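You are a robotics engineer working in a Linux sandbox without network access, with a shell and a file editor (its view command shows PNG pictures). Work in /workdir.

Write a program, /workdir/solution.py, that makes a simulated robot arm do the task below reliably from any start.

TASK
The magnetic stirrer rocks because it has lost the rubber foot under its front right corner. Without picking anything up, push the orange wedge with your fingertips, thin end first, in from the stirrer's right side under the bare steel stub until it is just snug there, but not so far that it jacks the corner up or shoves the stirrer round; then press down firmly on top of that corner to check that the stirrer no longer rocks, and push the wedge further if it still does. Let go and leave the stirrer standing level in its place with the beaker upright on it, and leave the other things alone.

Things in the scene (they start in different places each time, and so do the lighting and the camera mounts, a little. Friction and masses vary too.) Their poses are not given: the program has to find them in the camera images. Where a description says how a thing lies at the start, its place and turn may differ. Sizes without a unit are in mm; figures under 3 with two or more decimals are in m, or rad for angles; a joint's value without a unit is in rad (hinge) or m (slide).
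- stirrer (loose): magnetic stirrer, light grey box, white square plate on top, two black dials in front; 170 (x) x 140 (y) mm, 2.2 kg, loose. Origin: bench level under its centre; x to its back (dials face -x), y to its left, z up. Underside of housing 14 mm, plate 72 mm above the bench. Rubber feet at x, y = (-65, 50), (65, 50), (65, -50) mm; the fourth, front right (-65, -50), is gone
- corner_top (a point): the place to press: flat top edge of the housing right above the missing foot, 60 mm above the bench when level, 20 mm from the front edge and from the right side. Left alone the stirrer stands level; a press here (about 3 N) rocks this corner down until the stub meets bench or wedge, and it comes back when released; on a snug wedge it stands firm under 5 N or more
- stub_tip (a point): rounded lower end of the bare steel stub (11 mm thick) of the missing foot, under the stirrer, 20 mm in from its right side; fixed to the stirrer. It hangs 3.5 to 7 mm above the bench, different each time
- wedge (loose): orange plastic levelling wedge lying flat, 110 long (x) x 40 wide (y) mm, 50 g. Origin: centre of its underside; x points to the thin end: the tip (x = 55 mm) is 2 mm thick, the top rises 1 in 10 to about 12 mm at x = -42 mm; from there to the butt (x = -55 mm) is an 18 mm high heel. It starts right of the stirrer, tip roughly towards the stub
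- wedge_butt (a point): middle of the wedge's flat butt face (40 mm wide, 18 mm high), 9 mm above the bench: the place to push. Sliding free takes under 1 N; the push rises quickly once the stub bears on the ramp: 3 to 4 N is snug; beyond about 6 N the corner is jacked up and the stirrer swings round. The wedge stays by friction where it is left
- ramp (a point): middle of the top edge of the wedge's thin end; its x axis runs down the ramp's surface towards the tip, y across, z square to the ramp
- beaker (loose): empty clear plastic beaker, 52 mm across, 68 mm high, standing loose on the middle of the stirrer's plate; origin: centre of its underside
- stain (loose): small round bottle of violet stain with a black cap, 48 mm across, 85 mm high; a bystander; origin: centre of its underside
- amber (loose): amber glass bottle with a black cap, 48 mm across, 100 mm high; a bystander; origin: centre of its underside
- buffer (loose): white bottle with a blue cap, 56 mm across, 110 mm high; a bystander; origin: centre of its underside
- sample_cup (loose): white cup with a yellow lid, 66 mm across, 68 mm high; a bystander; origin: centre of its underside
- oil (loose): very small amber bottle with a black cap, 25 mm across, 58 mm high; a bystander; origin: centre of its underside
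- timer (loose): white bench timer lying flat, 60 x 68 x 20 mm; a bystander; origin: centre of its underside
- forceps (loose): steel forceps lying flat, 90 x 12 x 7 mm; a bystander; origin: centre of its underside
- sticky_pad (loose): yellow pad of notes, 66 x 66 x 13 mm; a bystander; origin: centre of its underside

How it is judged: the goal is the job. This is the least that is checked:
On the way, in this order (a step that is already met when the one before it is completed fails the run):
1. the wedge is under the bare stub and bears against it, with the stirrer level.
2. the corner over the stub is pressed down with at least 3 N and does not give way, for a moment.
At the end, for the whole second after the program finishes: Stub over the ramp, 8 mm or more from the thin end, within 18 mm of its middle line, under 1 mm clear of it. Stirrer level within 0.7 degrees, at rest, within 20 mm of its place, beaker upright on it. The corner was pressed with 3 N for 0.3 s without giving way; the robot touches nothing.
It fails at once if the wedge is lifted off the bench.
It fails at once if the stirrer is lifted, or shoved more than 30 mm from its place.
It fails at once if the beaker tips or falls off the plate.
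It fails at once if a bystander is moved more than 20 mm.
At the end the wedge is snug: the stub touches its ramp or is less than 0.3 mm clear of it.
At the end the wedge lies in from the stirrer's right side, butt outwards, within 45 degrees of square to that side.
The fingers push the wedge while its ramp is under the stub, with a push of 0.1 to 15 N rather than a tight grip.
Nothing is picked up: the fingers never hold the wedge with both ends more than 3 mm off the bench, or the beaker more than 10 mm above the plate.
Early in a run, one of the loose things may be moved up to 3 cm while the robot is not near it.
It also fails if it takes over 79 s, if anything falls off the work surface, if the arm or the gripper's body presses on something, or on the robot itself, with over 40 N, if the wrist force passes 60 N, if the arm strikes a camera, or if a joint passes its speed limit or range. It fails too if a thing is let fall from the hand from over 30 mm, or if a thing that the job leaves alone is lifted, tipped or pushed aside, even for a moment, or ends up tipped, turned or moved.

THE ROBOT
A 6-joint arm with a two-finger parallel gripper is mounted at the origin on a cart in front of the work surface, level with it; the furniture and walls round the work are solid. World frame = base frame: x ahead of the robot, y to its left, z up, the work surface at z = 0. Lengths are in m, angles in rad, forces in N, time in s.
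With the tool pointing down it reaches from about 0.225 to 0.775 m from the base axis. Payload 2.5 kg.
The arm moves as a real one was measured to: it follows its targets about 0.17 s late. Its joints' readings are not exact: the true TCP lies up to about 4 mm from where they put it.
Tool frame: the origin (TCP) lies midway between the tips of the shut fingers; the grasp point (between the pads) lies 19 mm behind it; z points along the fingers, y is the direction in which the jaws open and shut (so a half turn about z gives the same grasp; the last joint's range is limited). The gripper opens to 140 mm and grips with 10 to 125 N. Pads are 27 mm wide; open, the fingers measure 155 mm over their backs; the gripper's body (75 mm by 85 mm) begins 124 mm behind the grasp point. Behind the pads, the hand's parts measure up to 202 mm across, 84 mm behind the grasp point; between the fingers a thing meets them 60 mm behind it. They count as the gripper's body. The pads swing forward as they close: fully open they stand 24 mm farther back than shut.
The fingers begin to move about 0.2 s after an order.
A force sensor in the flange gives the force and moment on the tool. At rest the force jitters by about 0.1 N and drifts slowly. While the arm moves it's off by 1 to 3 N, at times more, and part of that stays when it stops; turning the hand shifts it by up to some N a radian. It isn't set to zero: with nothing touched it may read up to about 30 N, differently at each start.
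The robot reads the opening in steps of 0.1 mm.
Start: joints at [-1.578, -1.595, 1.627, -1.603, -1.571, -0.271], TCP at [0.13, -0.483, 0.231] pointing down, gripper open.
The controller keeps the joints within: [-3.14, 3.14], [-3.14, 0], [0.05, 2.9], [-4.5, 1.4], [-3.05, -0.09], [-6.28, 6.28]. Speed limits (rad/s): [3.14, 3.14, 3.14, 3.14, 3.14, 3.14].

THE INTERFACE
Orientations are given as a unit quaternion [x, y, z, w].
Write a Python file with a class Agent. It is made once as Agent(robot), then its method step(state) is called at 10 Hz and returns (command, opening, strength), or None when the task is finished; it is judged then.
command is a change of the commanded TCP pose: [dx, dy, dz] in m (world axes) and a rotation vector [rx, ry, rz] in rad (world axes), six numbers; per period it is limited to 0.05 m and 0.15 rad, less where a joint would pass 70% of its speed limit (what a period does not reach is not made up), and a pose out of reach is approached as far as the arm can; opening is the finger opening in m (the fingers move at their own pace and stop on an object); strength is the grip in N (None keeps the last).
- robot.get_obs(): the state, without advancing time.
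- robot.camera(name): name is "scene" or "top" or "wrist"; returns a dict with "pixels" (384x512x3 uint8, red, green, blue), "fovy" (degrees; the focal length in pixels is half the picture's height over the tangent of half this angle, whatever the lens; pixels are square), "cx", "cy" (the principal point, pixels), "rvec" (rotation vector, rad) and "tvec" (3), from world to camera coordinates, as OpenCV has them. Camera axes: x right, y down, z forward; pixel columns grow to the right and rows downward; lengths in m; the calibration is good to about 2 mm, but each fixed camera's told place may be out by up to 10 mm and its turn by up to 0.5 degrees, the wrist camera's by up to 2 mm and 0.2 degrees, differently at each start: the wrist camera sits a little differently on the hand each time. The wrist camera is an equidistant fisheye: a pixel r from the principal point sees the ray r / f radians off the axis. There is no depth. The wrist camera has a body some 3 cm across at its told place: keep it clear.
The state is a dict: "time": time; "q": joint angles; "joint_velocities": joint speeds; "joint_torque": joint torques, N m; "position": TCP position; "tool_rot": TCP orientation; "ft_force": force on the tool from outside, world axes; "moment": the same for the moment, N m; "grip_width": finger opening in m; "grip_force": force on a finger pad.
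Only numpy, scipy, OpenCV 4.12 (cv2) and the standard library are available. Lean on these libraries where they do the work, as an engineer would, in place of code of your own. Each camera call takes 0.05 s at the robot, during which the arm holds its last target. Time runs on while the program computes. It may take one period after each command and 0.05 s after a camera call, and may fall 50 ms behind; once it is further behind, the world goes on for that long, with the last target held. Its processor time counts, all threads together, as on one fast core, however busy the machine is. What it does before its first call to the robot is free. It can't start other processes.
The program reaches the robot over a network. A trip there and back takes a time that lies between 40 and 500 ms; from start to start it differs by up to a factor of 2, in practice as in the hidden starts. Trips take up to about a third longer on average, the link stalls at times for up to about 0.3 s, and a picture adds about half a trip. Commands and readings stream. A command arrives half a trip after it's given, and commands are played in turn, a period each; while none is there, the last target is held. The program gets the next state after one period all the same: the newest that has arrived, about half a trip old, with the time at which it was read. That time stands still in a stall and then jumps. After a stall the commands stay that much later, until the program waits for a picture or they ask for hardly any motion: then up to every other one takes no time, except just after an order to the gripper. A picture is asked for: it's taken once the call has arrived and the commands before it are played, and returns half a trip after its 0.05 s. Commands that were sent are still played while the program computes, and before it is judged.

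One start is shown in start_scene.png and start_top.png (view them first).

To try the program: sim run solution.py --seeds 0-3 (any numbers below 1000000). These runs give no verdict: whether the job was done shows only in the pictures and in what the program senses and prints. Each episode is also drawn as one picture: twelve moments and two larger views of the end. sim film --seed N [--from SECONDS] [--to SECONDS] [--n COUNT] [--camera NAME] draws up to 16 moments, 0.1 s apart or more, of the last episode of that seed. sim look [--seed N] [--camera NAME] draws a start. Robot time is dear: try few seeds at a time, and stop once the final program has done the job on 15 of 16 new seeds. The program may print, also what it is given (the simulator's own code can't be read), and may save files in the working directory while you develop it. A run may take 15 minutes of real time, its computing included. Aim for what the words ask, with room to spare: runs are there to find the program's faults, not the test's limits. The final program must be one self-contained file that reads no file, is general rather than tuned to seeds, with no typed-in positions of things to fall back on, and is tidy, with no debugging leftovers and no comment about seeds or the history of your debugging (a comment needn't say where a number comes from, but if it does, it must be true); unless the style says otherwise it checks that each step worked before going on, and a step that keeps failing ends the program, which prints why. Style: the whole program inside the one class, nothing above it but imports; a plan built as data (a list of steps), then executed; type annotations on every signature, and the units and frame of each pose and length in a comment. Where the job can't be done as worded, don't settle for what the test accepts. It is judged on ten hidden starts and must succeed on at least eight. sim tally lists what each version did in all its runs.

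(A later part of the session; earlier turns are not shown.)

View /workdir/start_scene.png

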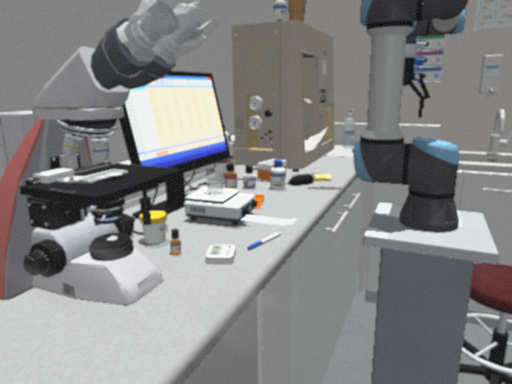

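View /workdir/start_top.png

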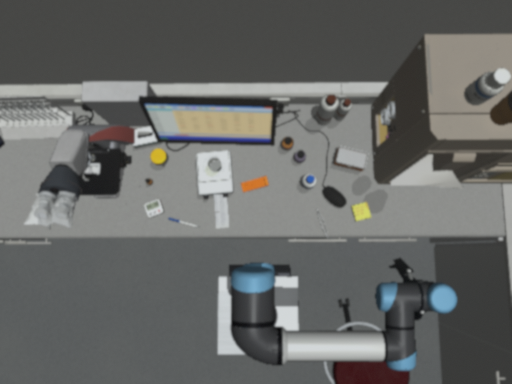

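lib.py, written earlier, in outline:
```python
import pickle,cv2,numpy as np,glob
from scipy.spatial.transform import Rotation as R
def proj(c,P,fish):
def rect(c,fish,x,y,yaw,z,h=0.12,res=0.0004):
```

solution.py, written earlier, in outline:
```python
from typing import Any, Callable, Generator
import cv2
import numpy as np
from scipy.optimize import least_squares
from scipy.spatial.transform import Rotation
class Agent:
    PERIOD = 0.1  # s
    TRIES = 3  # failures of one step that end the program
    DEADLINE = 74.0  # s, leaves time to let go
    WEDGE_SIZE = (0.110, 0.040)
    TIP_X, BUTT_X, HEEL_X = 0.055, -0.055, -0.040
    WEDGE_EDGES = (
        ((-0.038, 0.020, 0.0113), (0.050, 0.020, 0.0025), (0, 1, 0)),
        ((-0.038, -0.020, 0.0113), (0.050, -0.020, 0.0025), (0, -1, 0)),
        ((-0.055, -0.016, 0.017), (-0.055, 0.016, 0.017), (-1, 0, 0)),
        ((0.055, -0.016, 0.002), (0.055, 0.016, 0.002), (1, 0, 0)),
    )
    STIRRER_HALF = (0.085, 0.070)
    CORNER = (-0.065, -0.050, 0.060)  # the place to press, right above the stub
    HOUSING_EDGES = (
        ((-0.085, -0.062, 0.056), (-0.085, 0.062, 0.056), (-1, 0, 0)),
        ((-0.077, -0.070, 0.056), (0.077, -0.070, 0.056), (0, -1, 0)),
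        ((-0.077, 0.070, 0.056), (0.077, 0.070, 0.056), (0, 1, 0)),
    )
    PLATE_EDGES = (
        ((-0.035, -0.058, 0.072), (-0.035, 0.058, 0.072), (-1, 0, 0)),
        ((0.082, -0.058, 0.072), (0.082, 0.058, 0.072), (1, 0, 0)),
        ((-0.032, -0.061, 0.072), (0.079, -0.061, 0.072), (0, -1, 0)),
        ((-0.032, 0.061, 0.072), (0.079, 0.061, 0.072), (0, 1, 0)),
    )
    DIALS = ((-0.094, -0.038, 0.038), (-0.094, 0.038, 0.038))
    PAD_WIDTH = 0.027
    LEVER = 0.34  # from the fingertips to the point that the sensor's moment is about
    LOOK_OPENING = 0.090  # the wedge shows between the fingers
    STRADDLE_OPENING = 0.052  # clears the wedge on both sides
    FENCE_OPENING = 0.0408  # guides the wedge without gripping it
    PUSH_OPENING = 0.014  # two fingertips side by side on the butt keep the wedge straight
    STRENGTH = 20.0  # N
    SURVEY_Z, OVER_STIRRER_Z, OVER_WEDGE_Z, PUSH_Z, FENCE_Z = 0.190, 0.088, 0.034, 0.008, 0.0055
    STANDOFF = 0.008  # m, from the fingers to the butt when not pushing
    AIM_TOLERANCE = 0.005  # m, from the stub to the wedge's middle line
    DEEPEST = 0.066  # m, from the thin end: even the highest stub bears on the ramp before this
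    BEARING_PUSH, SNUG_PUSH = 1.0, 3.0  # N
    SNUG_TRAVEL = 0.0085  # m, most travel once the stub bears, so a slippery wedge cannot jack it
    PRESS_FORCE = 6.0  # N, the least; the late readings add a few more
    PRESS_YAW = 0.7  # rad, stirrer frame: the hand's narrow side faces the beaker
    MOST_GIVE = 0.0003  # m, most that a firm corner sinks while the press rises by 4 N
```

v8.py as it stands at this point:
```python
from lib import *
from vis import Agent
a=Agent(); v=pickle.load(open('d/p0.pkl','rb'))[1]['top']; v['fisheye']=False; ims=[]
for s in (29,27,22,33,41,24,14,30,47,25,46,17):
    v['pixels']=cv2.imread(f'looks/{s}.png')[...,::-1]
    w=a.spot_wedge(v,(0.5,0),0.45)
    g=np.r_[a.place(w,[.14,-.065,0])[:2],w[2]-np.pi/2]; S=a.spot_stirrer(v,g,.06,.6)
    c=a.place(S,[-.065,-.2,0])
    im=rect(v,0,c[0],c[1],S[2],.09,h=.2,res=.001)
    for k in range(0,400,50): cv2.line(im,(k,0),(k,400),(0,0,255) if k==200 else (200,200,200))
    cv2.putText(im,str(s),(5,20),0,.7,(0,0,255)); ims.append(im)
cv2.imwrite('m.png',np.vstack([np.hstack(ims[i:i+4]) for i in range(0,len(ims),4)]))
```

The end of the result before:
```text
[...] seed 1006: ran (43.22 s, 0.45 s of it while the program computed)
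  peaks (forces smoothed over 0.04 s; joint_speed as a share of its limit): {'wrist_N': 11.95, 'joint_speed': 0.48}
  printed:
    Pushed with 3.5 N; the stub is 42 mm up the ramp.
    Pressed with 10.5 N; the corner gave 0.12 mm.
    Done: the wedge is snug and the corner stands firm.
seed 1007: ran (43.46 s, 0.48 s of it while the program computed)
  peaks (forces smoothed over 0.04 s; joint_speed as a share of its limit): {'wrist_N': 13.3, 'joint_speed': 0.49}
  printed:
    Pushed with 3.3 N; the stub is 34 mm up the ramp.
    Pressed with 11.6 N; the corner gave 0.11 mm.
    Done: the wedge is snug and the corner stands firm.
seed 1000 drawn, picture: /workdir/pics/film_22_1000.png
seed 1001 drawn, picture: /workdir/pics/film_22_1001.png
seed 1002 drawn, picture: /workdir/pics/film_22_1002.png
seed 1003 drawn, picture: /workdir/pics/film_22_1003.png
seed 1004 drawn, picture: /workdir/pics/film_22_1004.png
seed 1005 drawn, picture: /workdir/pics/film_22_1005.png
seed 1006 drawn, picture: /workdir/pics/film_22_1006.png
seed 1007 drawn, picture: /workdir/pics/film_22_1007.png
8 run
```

```bash
cd /workdir; cat > v13.py <<'E'
import cv2,numpy as np,glob,sys
ims=[cv2.resize(cv2.imread(glob.glob(f'pics/film_*_{s}.png')[-1])[675:],None,fx=.8,fy=.8,interpolation=cv2.INTER_AREA) for s in range(int(sys.argv[1]),int(sys.argv[1])+8)]
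cv2.imwrite('m.png',np.vstack([np.hstack(ims[i:i+2]) for i in range(0,8,2)]))
E
python3 v13.py 1000; sim film --seed 1003 --from 6 --to 42 --n 12 --camera wrist
```

View /workdir/m.png

```text
picture: /workdir/pics/part_1_1003.png
```

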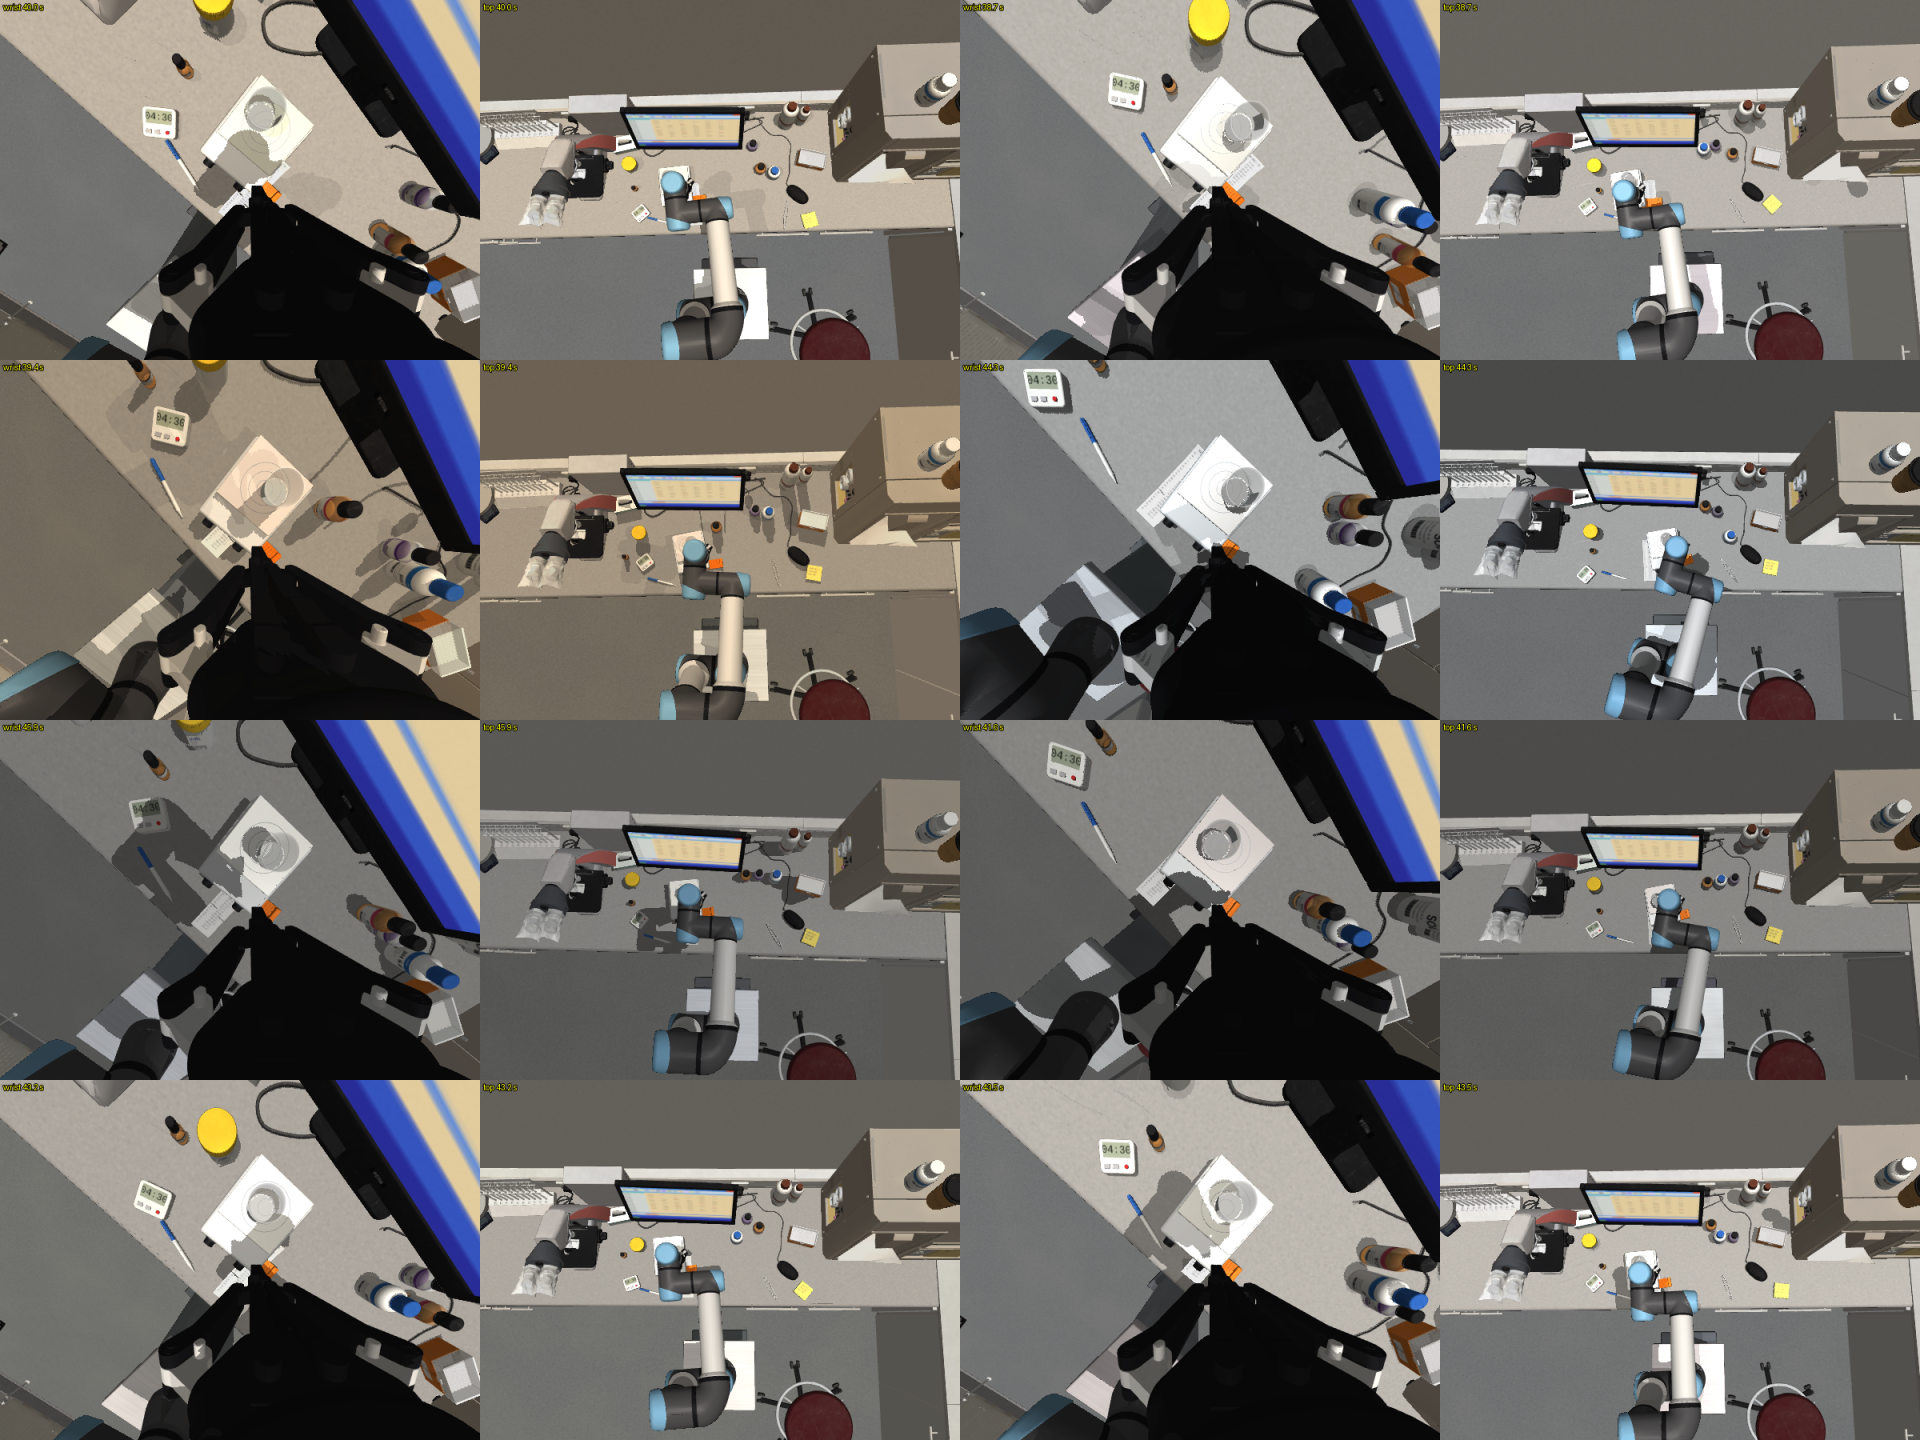

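```bash
cd /workdir; sim run solution.py --seeds 1008-1015 | grep -v drawn; python3 v13.py 1008; sim tally
```

View /workdir/m.png

View /workdir/pics/part_1_1003.png

```text
seed 1008: ran (36.83 s, 0.44 s of it while the program computed)
  peaks (forces smoothed over 0.04 s; joint_speed as a share of its limit): {'wrist_N': 11.1, 'joint_speed': 0.41}
  printed:
    Pushed with 3.4 N; the stub is 17 mm up the ramp.
    Pressed with 9.9 N; the corner gave 0.13 mm.
    Done: the wedge is snug and the corner stands firm.
seed 1009: ran (43.9 s, 0.45 s of it while the program computed)
  peaks (forces smoothed over 0.04 s; joint_speed as a share of its limit): {'wrist_N': 12.94, 'joint_speed': 0.45}
  printed:
    Pushed with 3.2 N; the stub is 46 mm up the ramp.
    Pressed with 11.2 N; the corner gave 0.11 mm.
    Done: the wedge is snug and the corner stands firm.
seed 1010: ran (42.38 s, 0.56 s of it while the program computed)
  peaks (forces smoothed over 0.04 s; joint_speed as a share of its limit): {'wrist_N': 11.29, 'joint_speed': 0.48}
  printed:
    Pushed with 3.2 N; the stub is 42 mm up the ramp.
    Pressed with 10.3 N; the corner gave 0.13 mm.
    Done: the wedge is snug and the corner stands firm.
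seed 1011: ran (39.58 s, 0.18 s of it while the program computed)
  peaks (forces smoothed over 0.04 s; joint_speed as a share of its limit): {'wrist_N': 11.14, 'joint_speed': 0.41}
  printed:
    Pushed with 3.0 N; the stub is 19 mm up the ramp.
    Pressed with 10.2 N; the corner gave 0.14 mm.
    Done: the wedge is snug and the corner stands firm.
seed 1012: ran (42.82 s, 0.47 s of it while the program computed)
  peaks (forces smoothed over 0.04 s; joint_speed as a share of its limit): {'wrist_N': 11.64, 'joint_speed': 0.48}
  printed:
    Pushed with 3.1 N; the stub is 34 mm up the ramp.
    Pressed with 10.3 N; the corner gave 0.16 mm.
    Done: the wedge is snug and the corner stands firm.
seed 1013: ran (40.52 s, 0.62 s of it while the program computed)
  peaks (forces smoothed over 0.04 s; joint_speed as a share of its limit): {'wrist_N': 10.73, 'joint_speed': 0.44}
  printed:
    Pushed with 3.3 N; the stub is 38 mm up the ramp.
    Pressed with 9.9 N; the corner gave 0.12 mm.
    Done: the wedge is snug and the corner stands firm.
seed 1014: ran (40.33 s, 0.47 s of it while the program computed)
  peaks (forces smoothed over 0.04 s; joint_speed as a share of its limit): {'wrist_N': 11.63, 'joint_speed': 0.43}
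  printed:
    Pushed with 3.2 N; the stub is 34 mm up the ramp.
    Pressed with 10.8 N; the corner gave 0.18 mm.
    Done: the wedge is snug and the corner stands firm.
seed 1015: ran (35.89 s, 0.45 s of it while the program computed)
  peaks (forces smoothed over 0.04 s; joint_speed as a share of its limit): {'wrist_N': 11.66, 'joint_speed': 0.37}
  printed:
    Pushed with 3.2 N; the stub is 16 mm up the ramp.
    Pressed with 10.8 N; the corner gave 0.13 mm.
    Done: the wedge is snug and the corner stands firm.
8 run
version 1, p0.py: 1 runs, on seeds 1; peak wrist force 0 N, highest fall 0 mm, largest shift of a thing to be left alone 0 mm
version 2, p1.py: 2 runs, on seeds 1,6; peak wrist force 1 N, highest fall 0 mm, largest shift of a thing to be left alone 0 mm
version 3, p2.py: 1 runs, on seeds 2; peak wrist force 13 N, highest fall 0 mm, largest shift of a thing to be left alone 0 mm
version 4, dev.py: 8 runs, on seeds 20,22-23,25,27,29,31,48; peak wrist force 12 N, highest fall 0 mm, largest shift of a thing to be left alone 1 mm
version 5, t1.py: 2 runs, on seeds 27,29; peak wrist force 11 N, highest fall 0 mm, largest shift of a thing to be left alone 1 mm
version 6, solution.py as it stands: 16 runs, on seeds 1000-1015; peak wrist force 13 N, highest fall 0 mm, largest shift of a thing to be left alone 4 mm
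```

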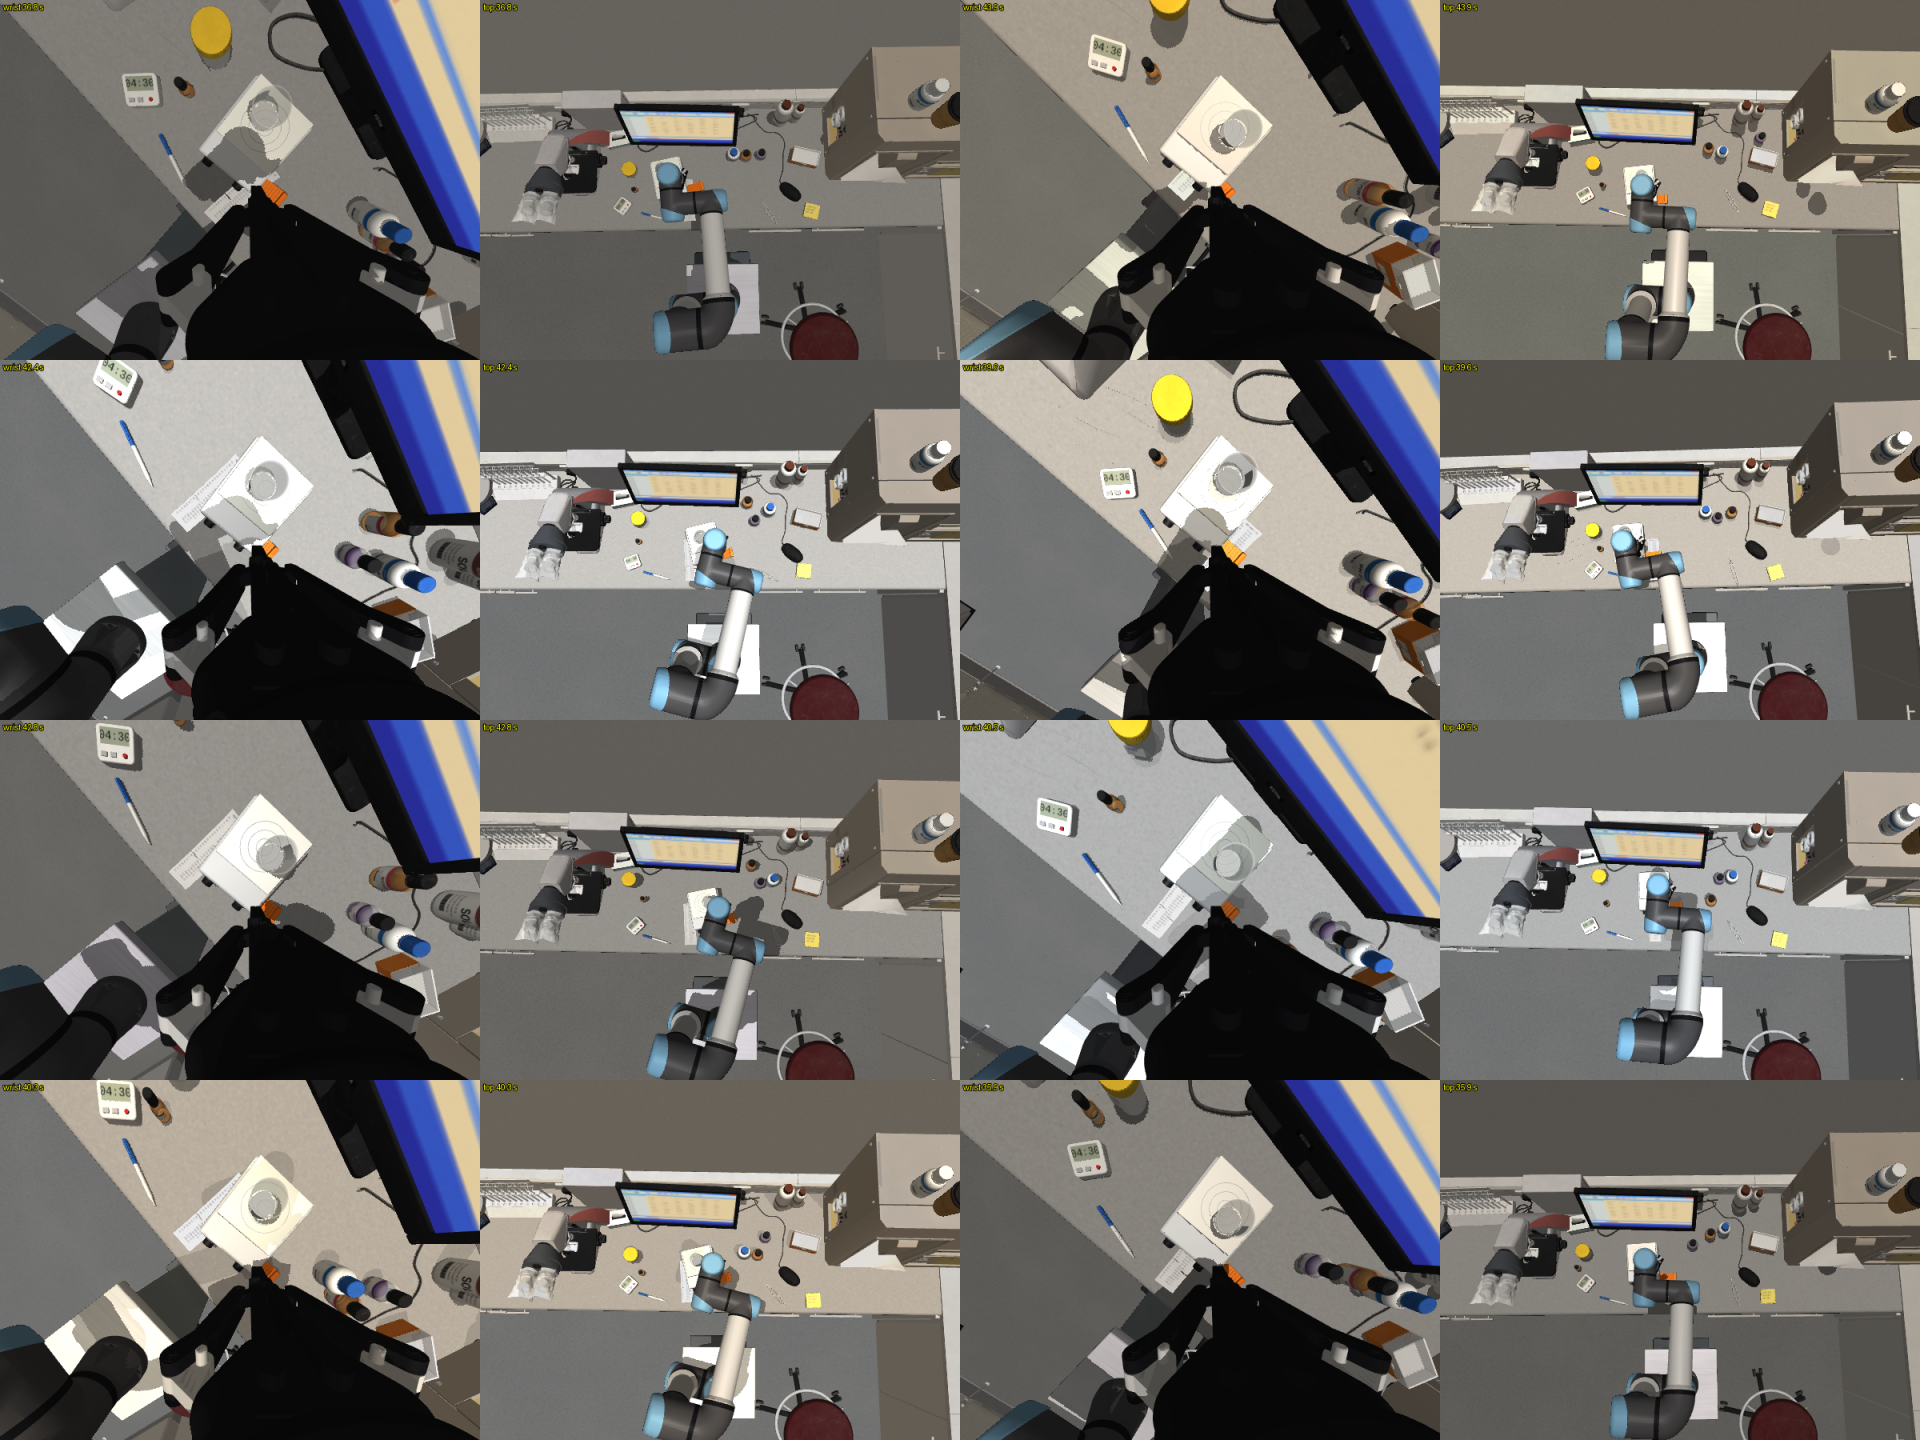

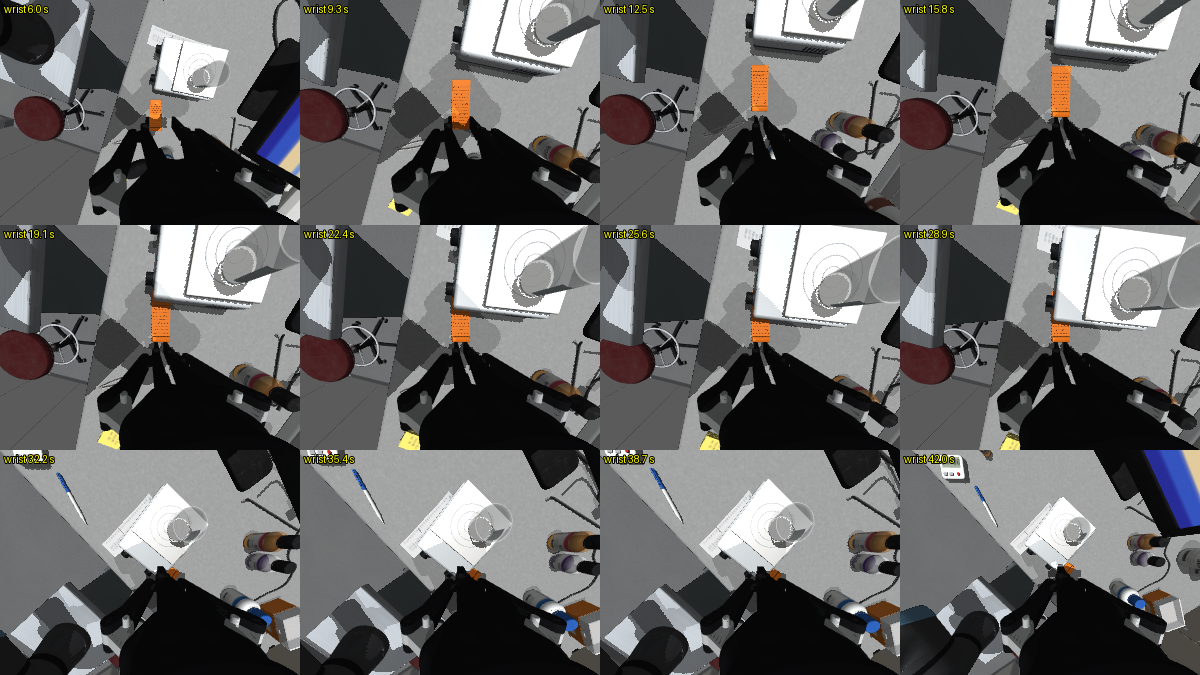

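```bash
cd /workdir; for s in $(seq 1000 1015); do f=$(sim film --seed $s --from 0 --to 80 --n 2 --camera top | cut -d' ' -f2); cp $f d/top_$s.png; done; python3 -c "
import cv2,numpy as np
ims=[]
for s in range(1000,1016):
    i=cv2.imread(f'd/top_{s}.png'); 
    if s==1000: print(i.shape)
"
```

View /workdir/d/top_1013.png

```text
(450, 1200, 3)
```

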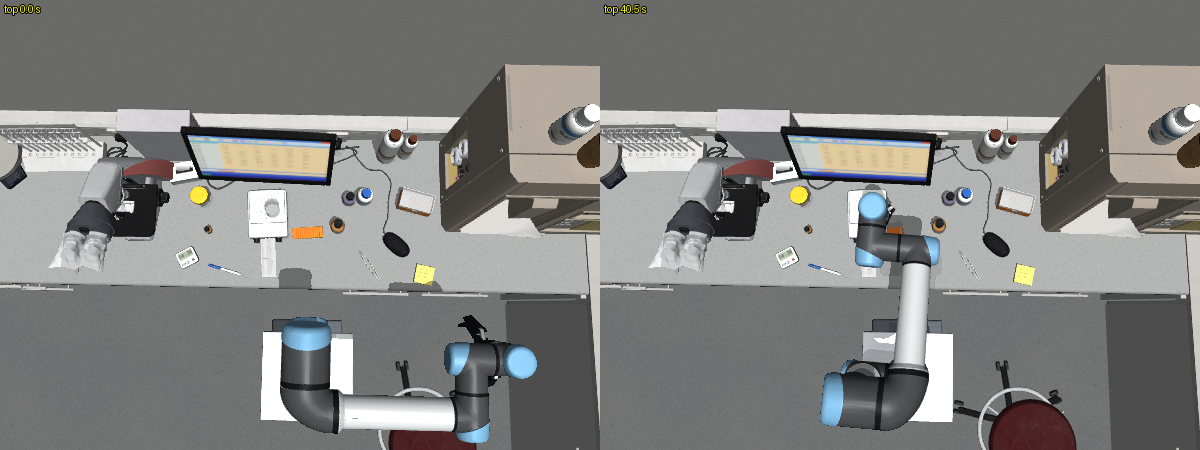

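```bash
cd /workdir; python3 -c "
import cv2,numpy as np
ims=[]
for s in range(1000,1016):
    i=cv2.imread(f'd/top_{s}.png'); a=i[160:300,160:460]; b=i[160:300,760:1060]
    d=cv2.resize(np.clip(cv2.absdiff(a,b).astype(int)*3,0,255).astype(np.uint8),None,fx=1.5,fy=1.5); cv2.putText(d,str(s),(2,15),0,.5,(0,0,255)); ims.append(d)
cv2.imwrite('m.png',np.vstack([np.hstack(ims[i:i+4]) for i in range(0,16,4)]))
"; sim film --seed 1013 --from 5 --to 16 --n 12 --camera wrist
```

View /workdir/m.png

```bash
cd /workdir; cp $(ls -t pics/part_*_1013.png | head -1) m2.png
```

View /workdir/m2.png

```text
picture: /workdir/pics/part_18_1013.png
```

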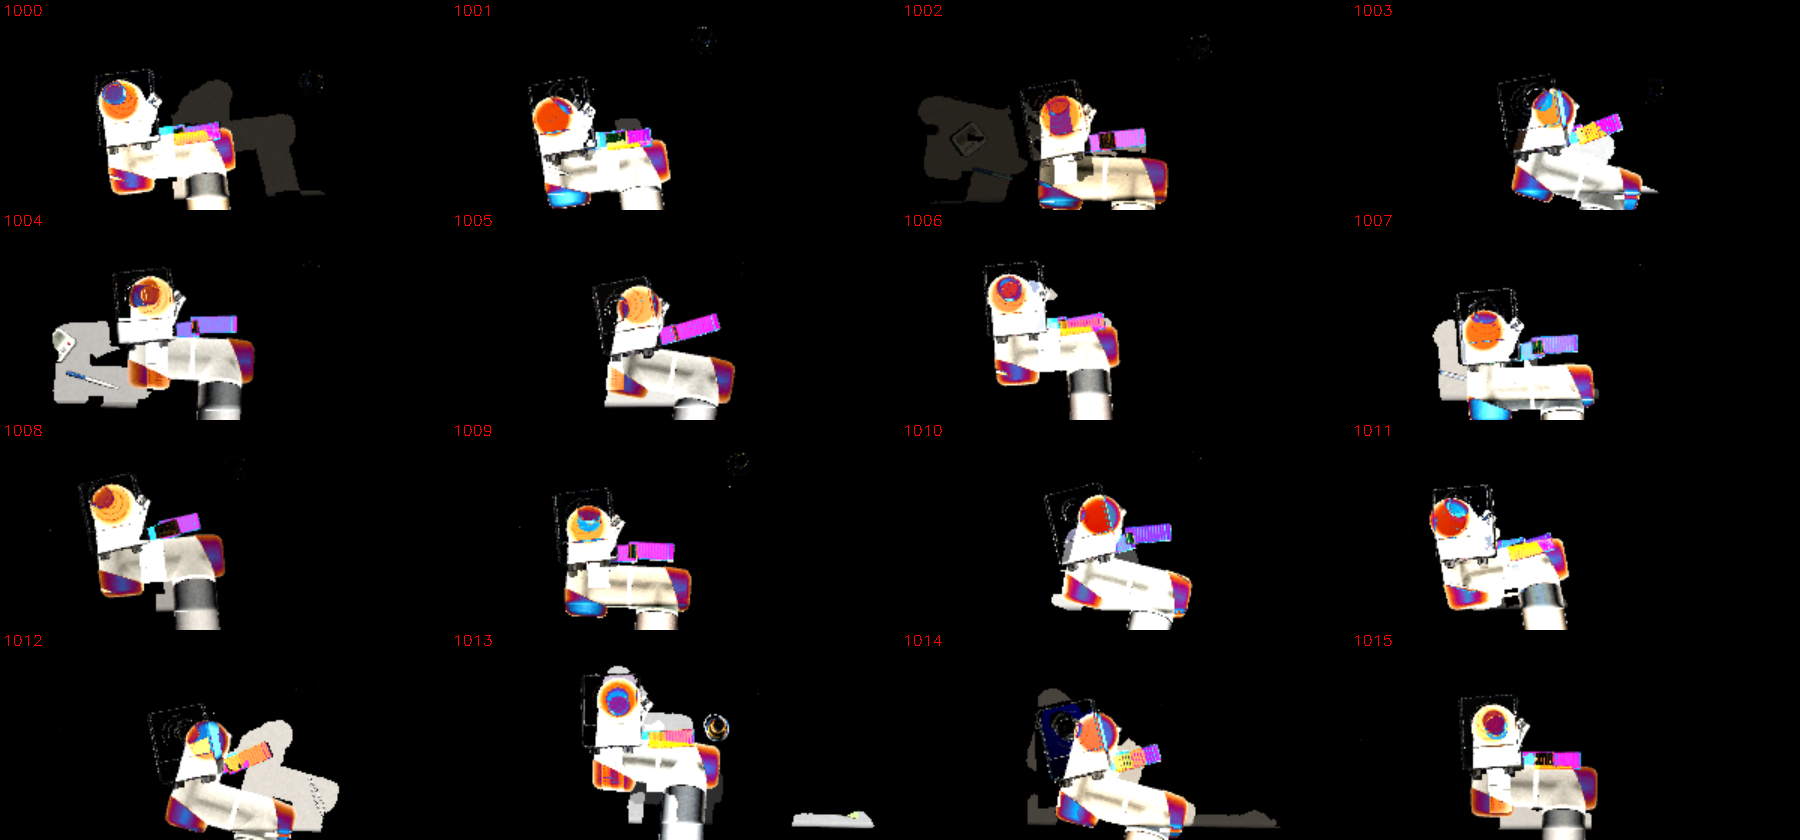

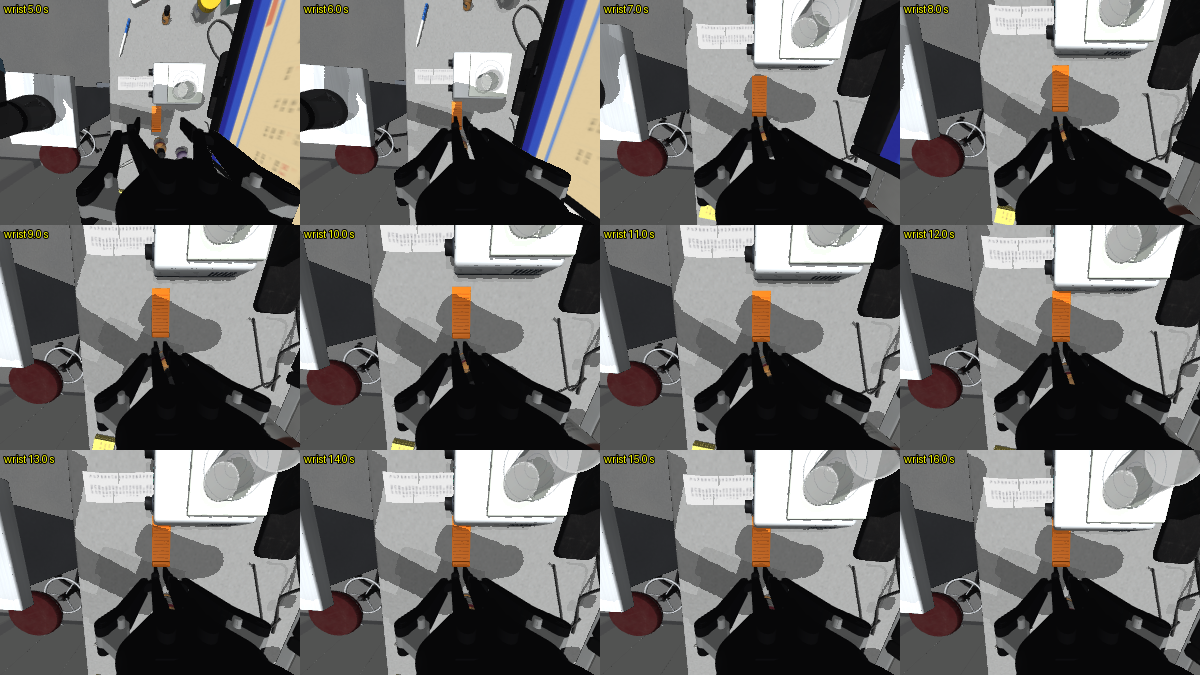

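```bash
cd /workdir; for s in 1013 $(seq 50 209); do f=$(sim look --seed $s --camera top | cut -d' ' -f2); mv $f looks/$s.png; done
cat > v14.py <<'E'
from lib import *
from solution import Agent
a=Agent.__new__(Agent)
v=pickle.load(open('d/p0.pkl','rb'))[1]['top']; v['fisheye']=False; v['turn']=R.from_rotvec(v['rvec']).as_matrix()
out=[];none=0
for s in [1013]+list(range(10,210)):
    v['pixels']=cv2.imread(f'looks/{s}.png')[...,::-1]; w=a.spot_wedge(v,(.4,0),.45)
    if w is None: none+=1; print('no wedge',s); continue
    im=rect(v,0,w[0],w[1],w[2]-np.pi/2,.07,h=.16,res=.002)[:160,:160]
    g=im.astype(float); m=((g.max(2)<0.5*np.median(g))|((g[...,0]-g[...,2])>70)).astype(np.uint8)
    n,l,st,c=cv2.connectedComponentsWithStats(m); d=999
    for i in range(1,n):
        y,x=(c[i,0]-80)*2,(80-c[i,1])*2
        if 40<st[i,4]<700 and x<45: d=min(d,np.hypot(max(abs(y)-40,0),max(-96-x,0)))
    out.append((d,s,im,w))
W=np.array([o[3] for o in out]); print(len(out),W.min(0),W.max(0))
out.sort(key=lambda o:o[0]); ims=[]
for d,s,im,w in out[:18]:
    im=cv2.resize(im,None,fx=2,fy=2); cv2.rectangle(im,(120,160+57),(200,160+96),(0,0,255)); cv2.putText(im,'%d d=%.0f'%(s,d),(2,15),0,.5,(0,0,255)); ims.append(im)
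cv2.imwrite('m.png',np.vstack([np.hstack(ims[i:i+6]) for i in range(0,18,6)]))
E
python3 v14.py
```

View /workdir/m.png

```text
201 [ 0.39302549 -0.14539117  1.45368755] [0.51468771 0.17520806 2.00320414]
```

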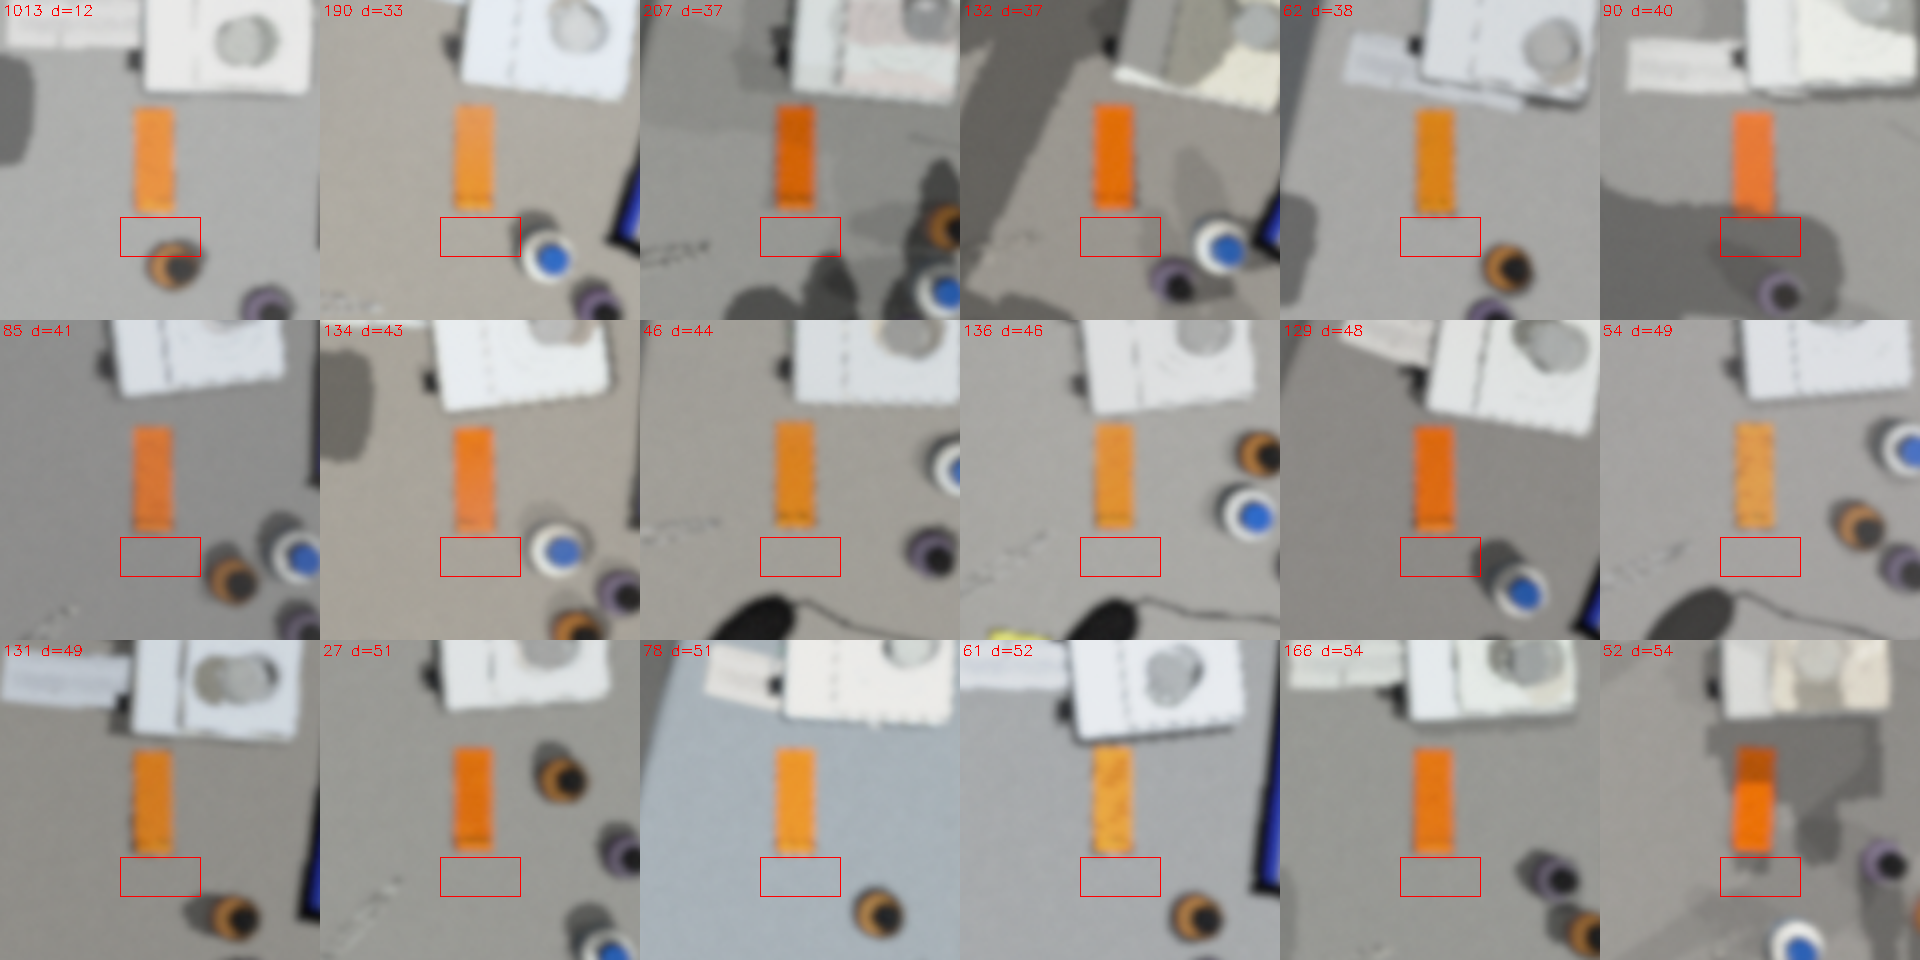

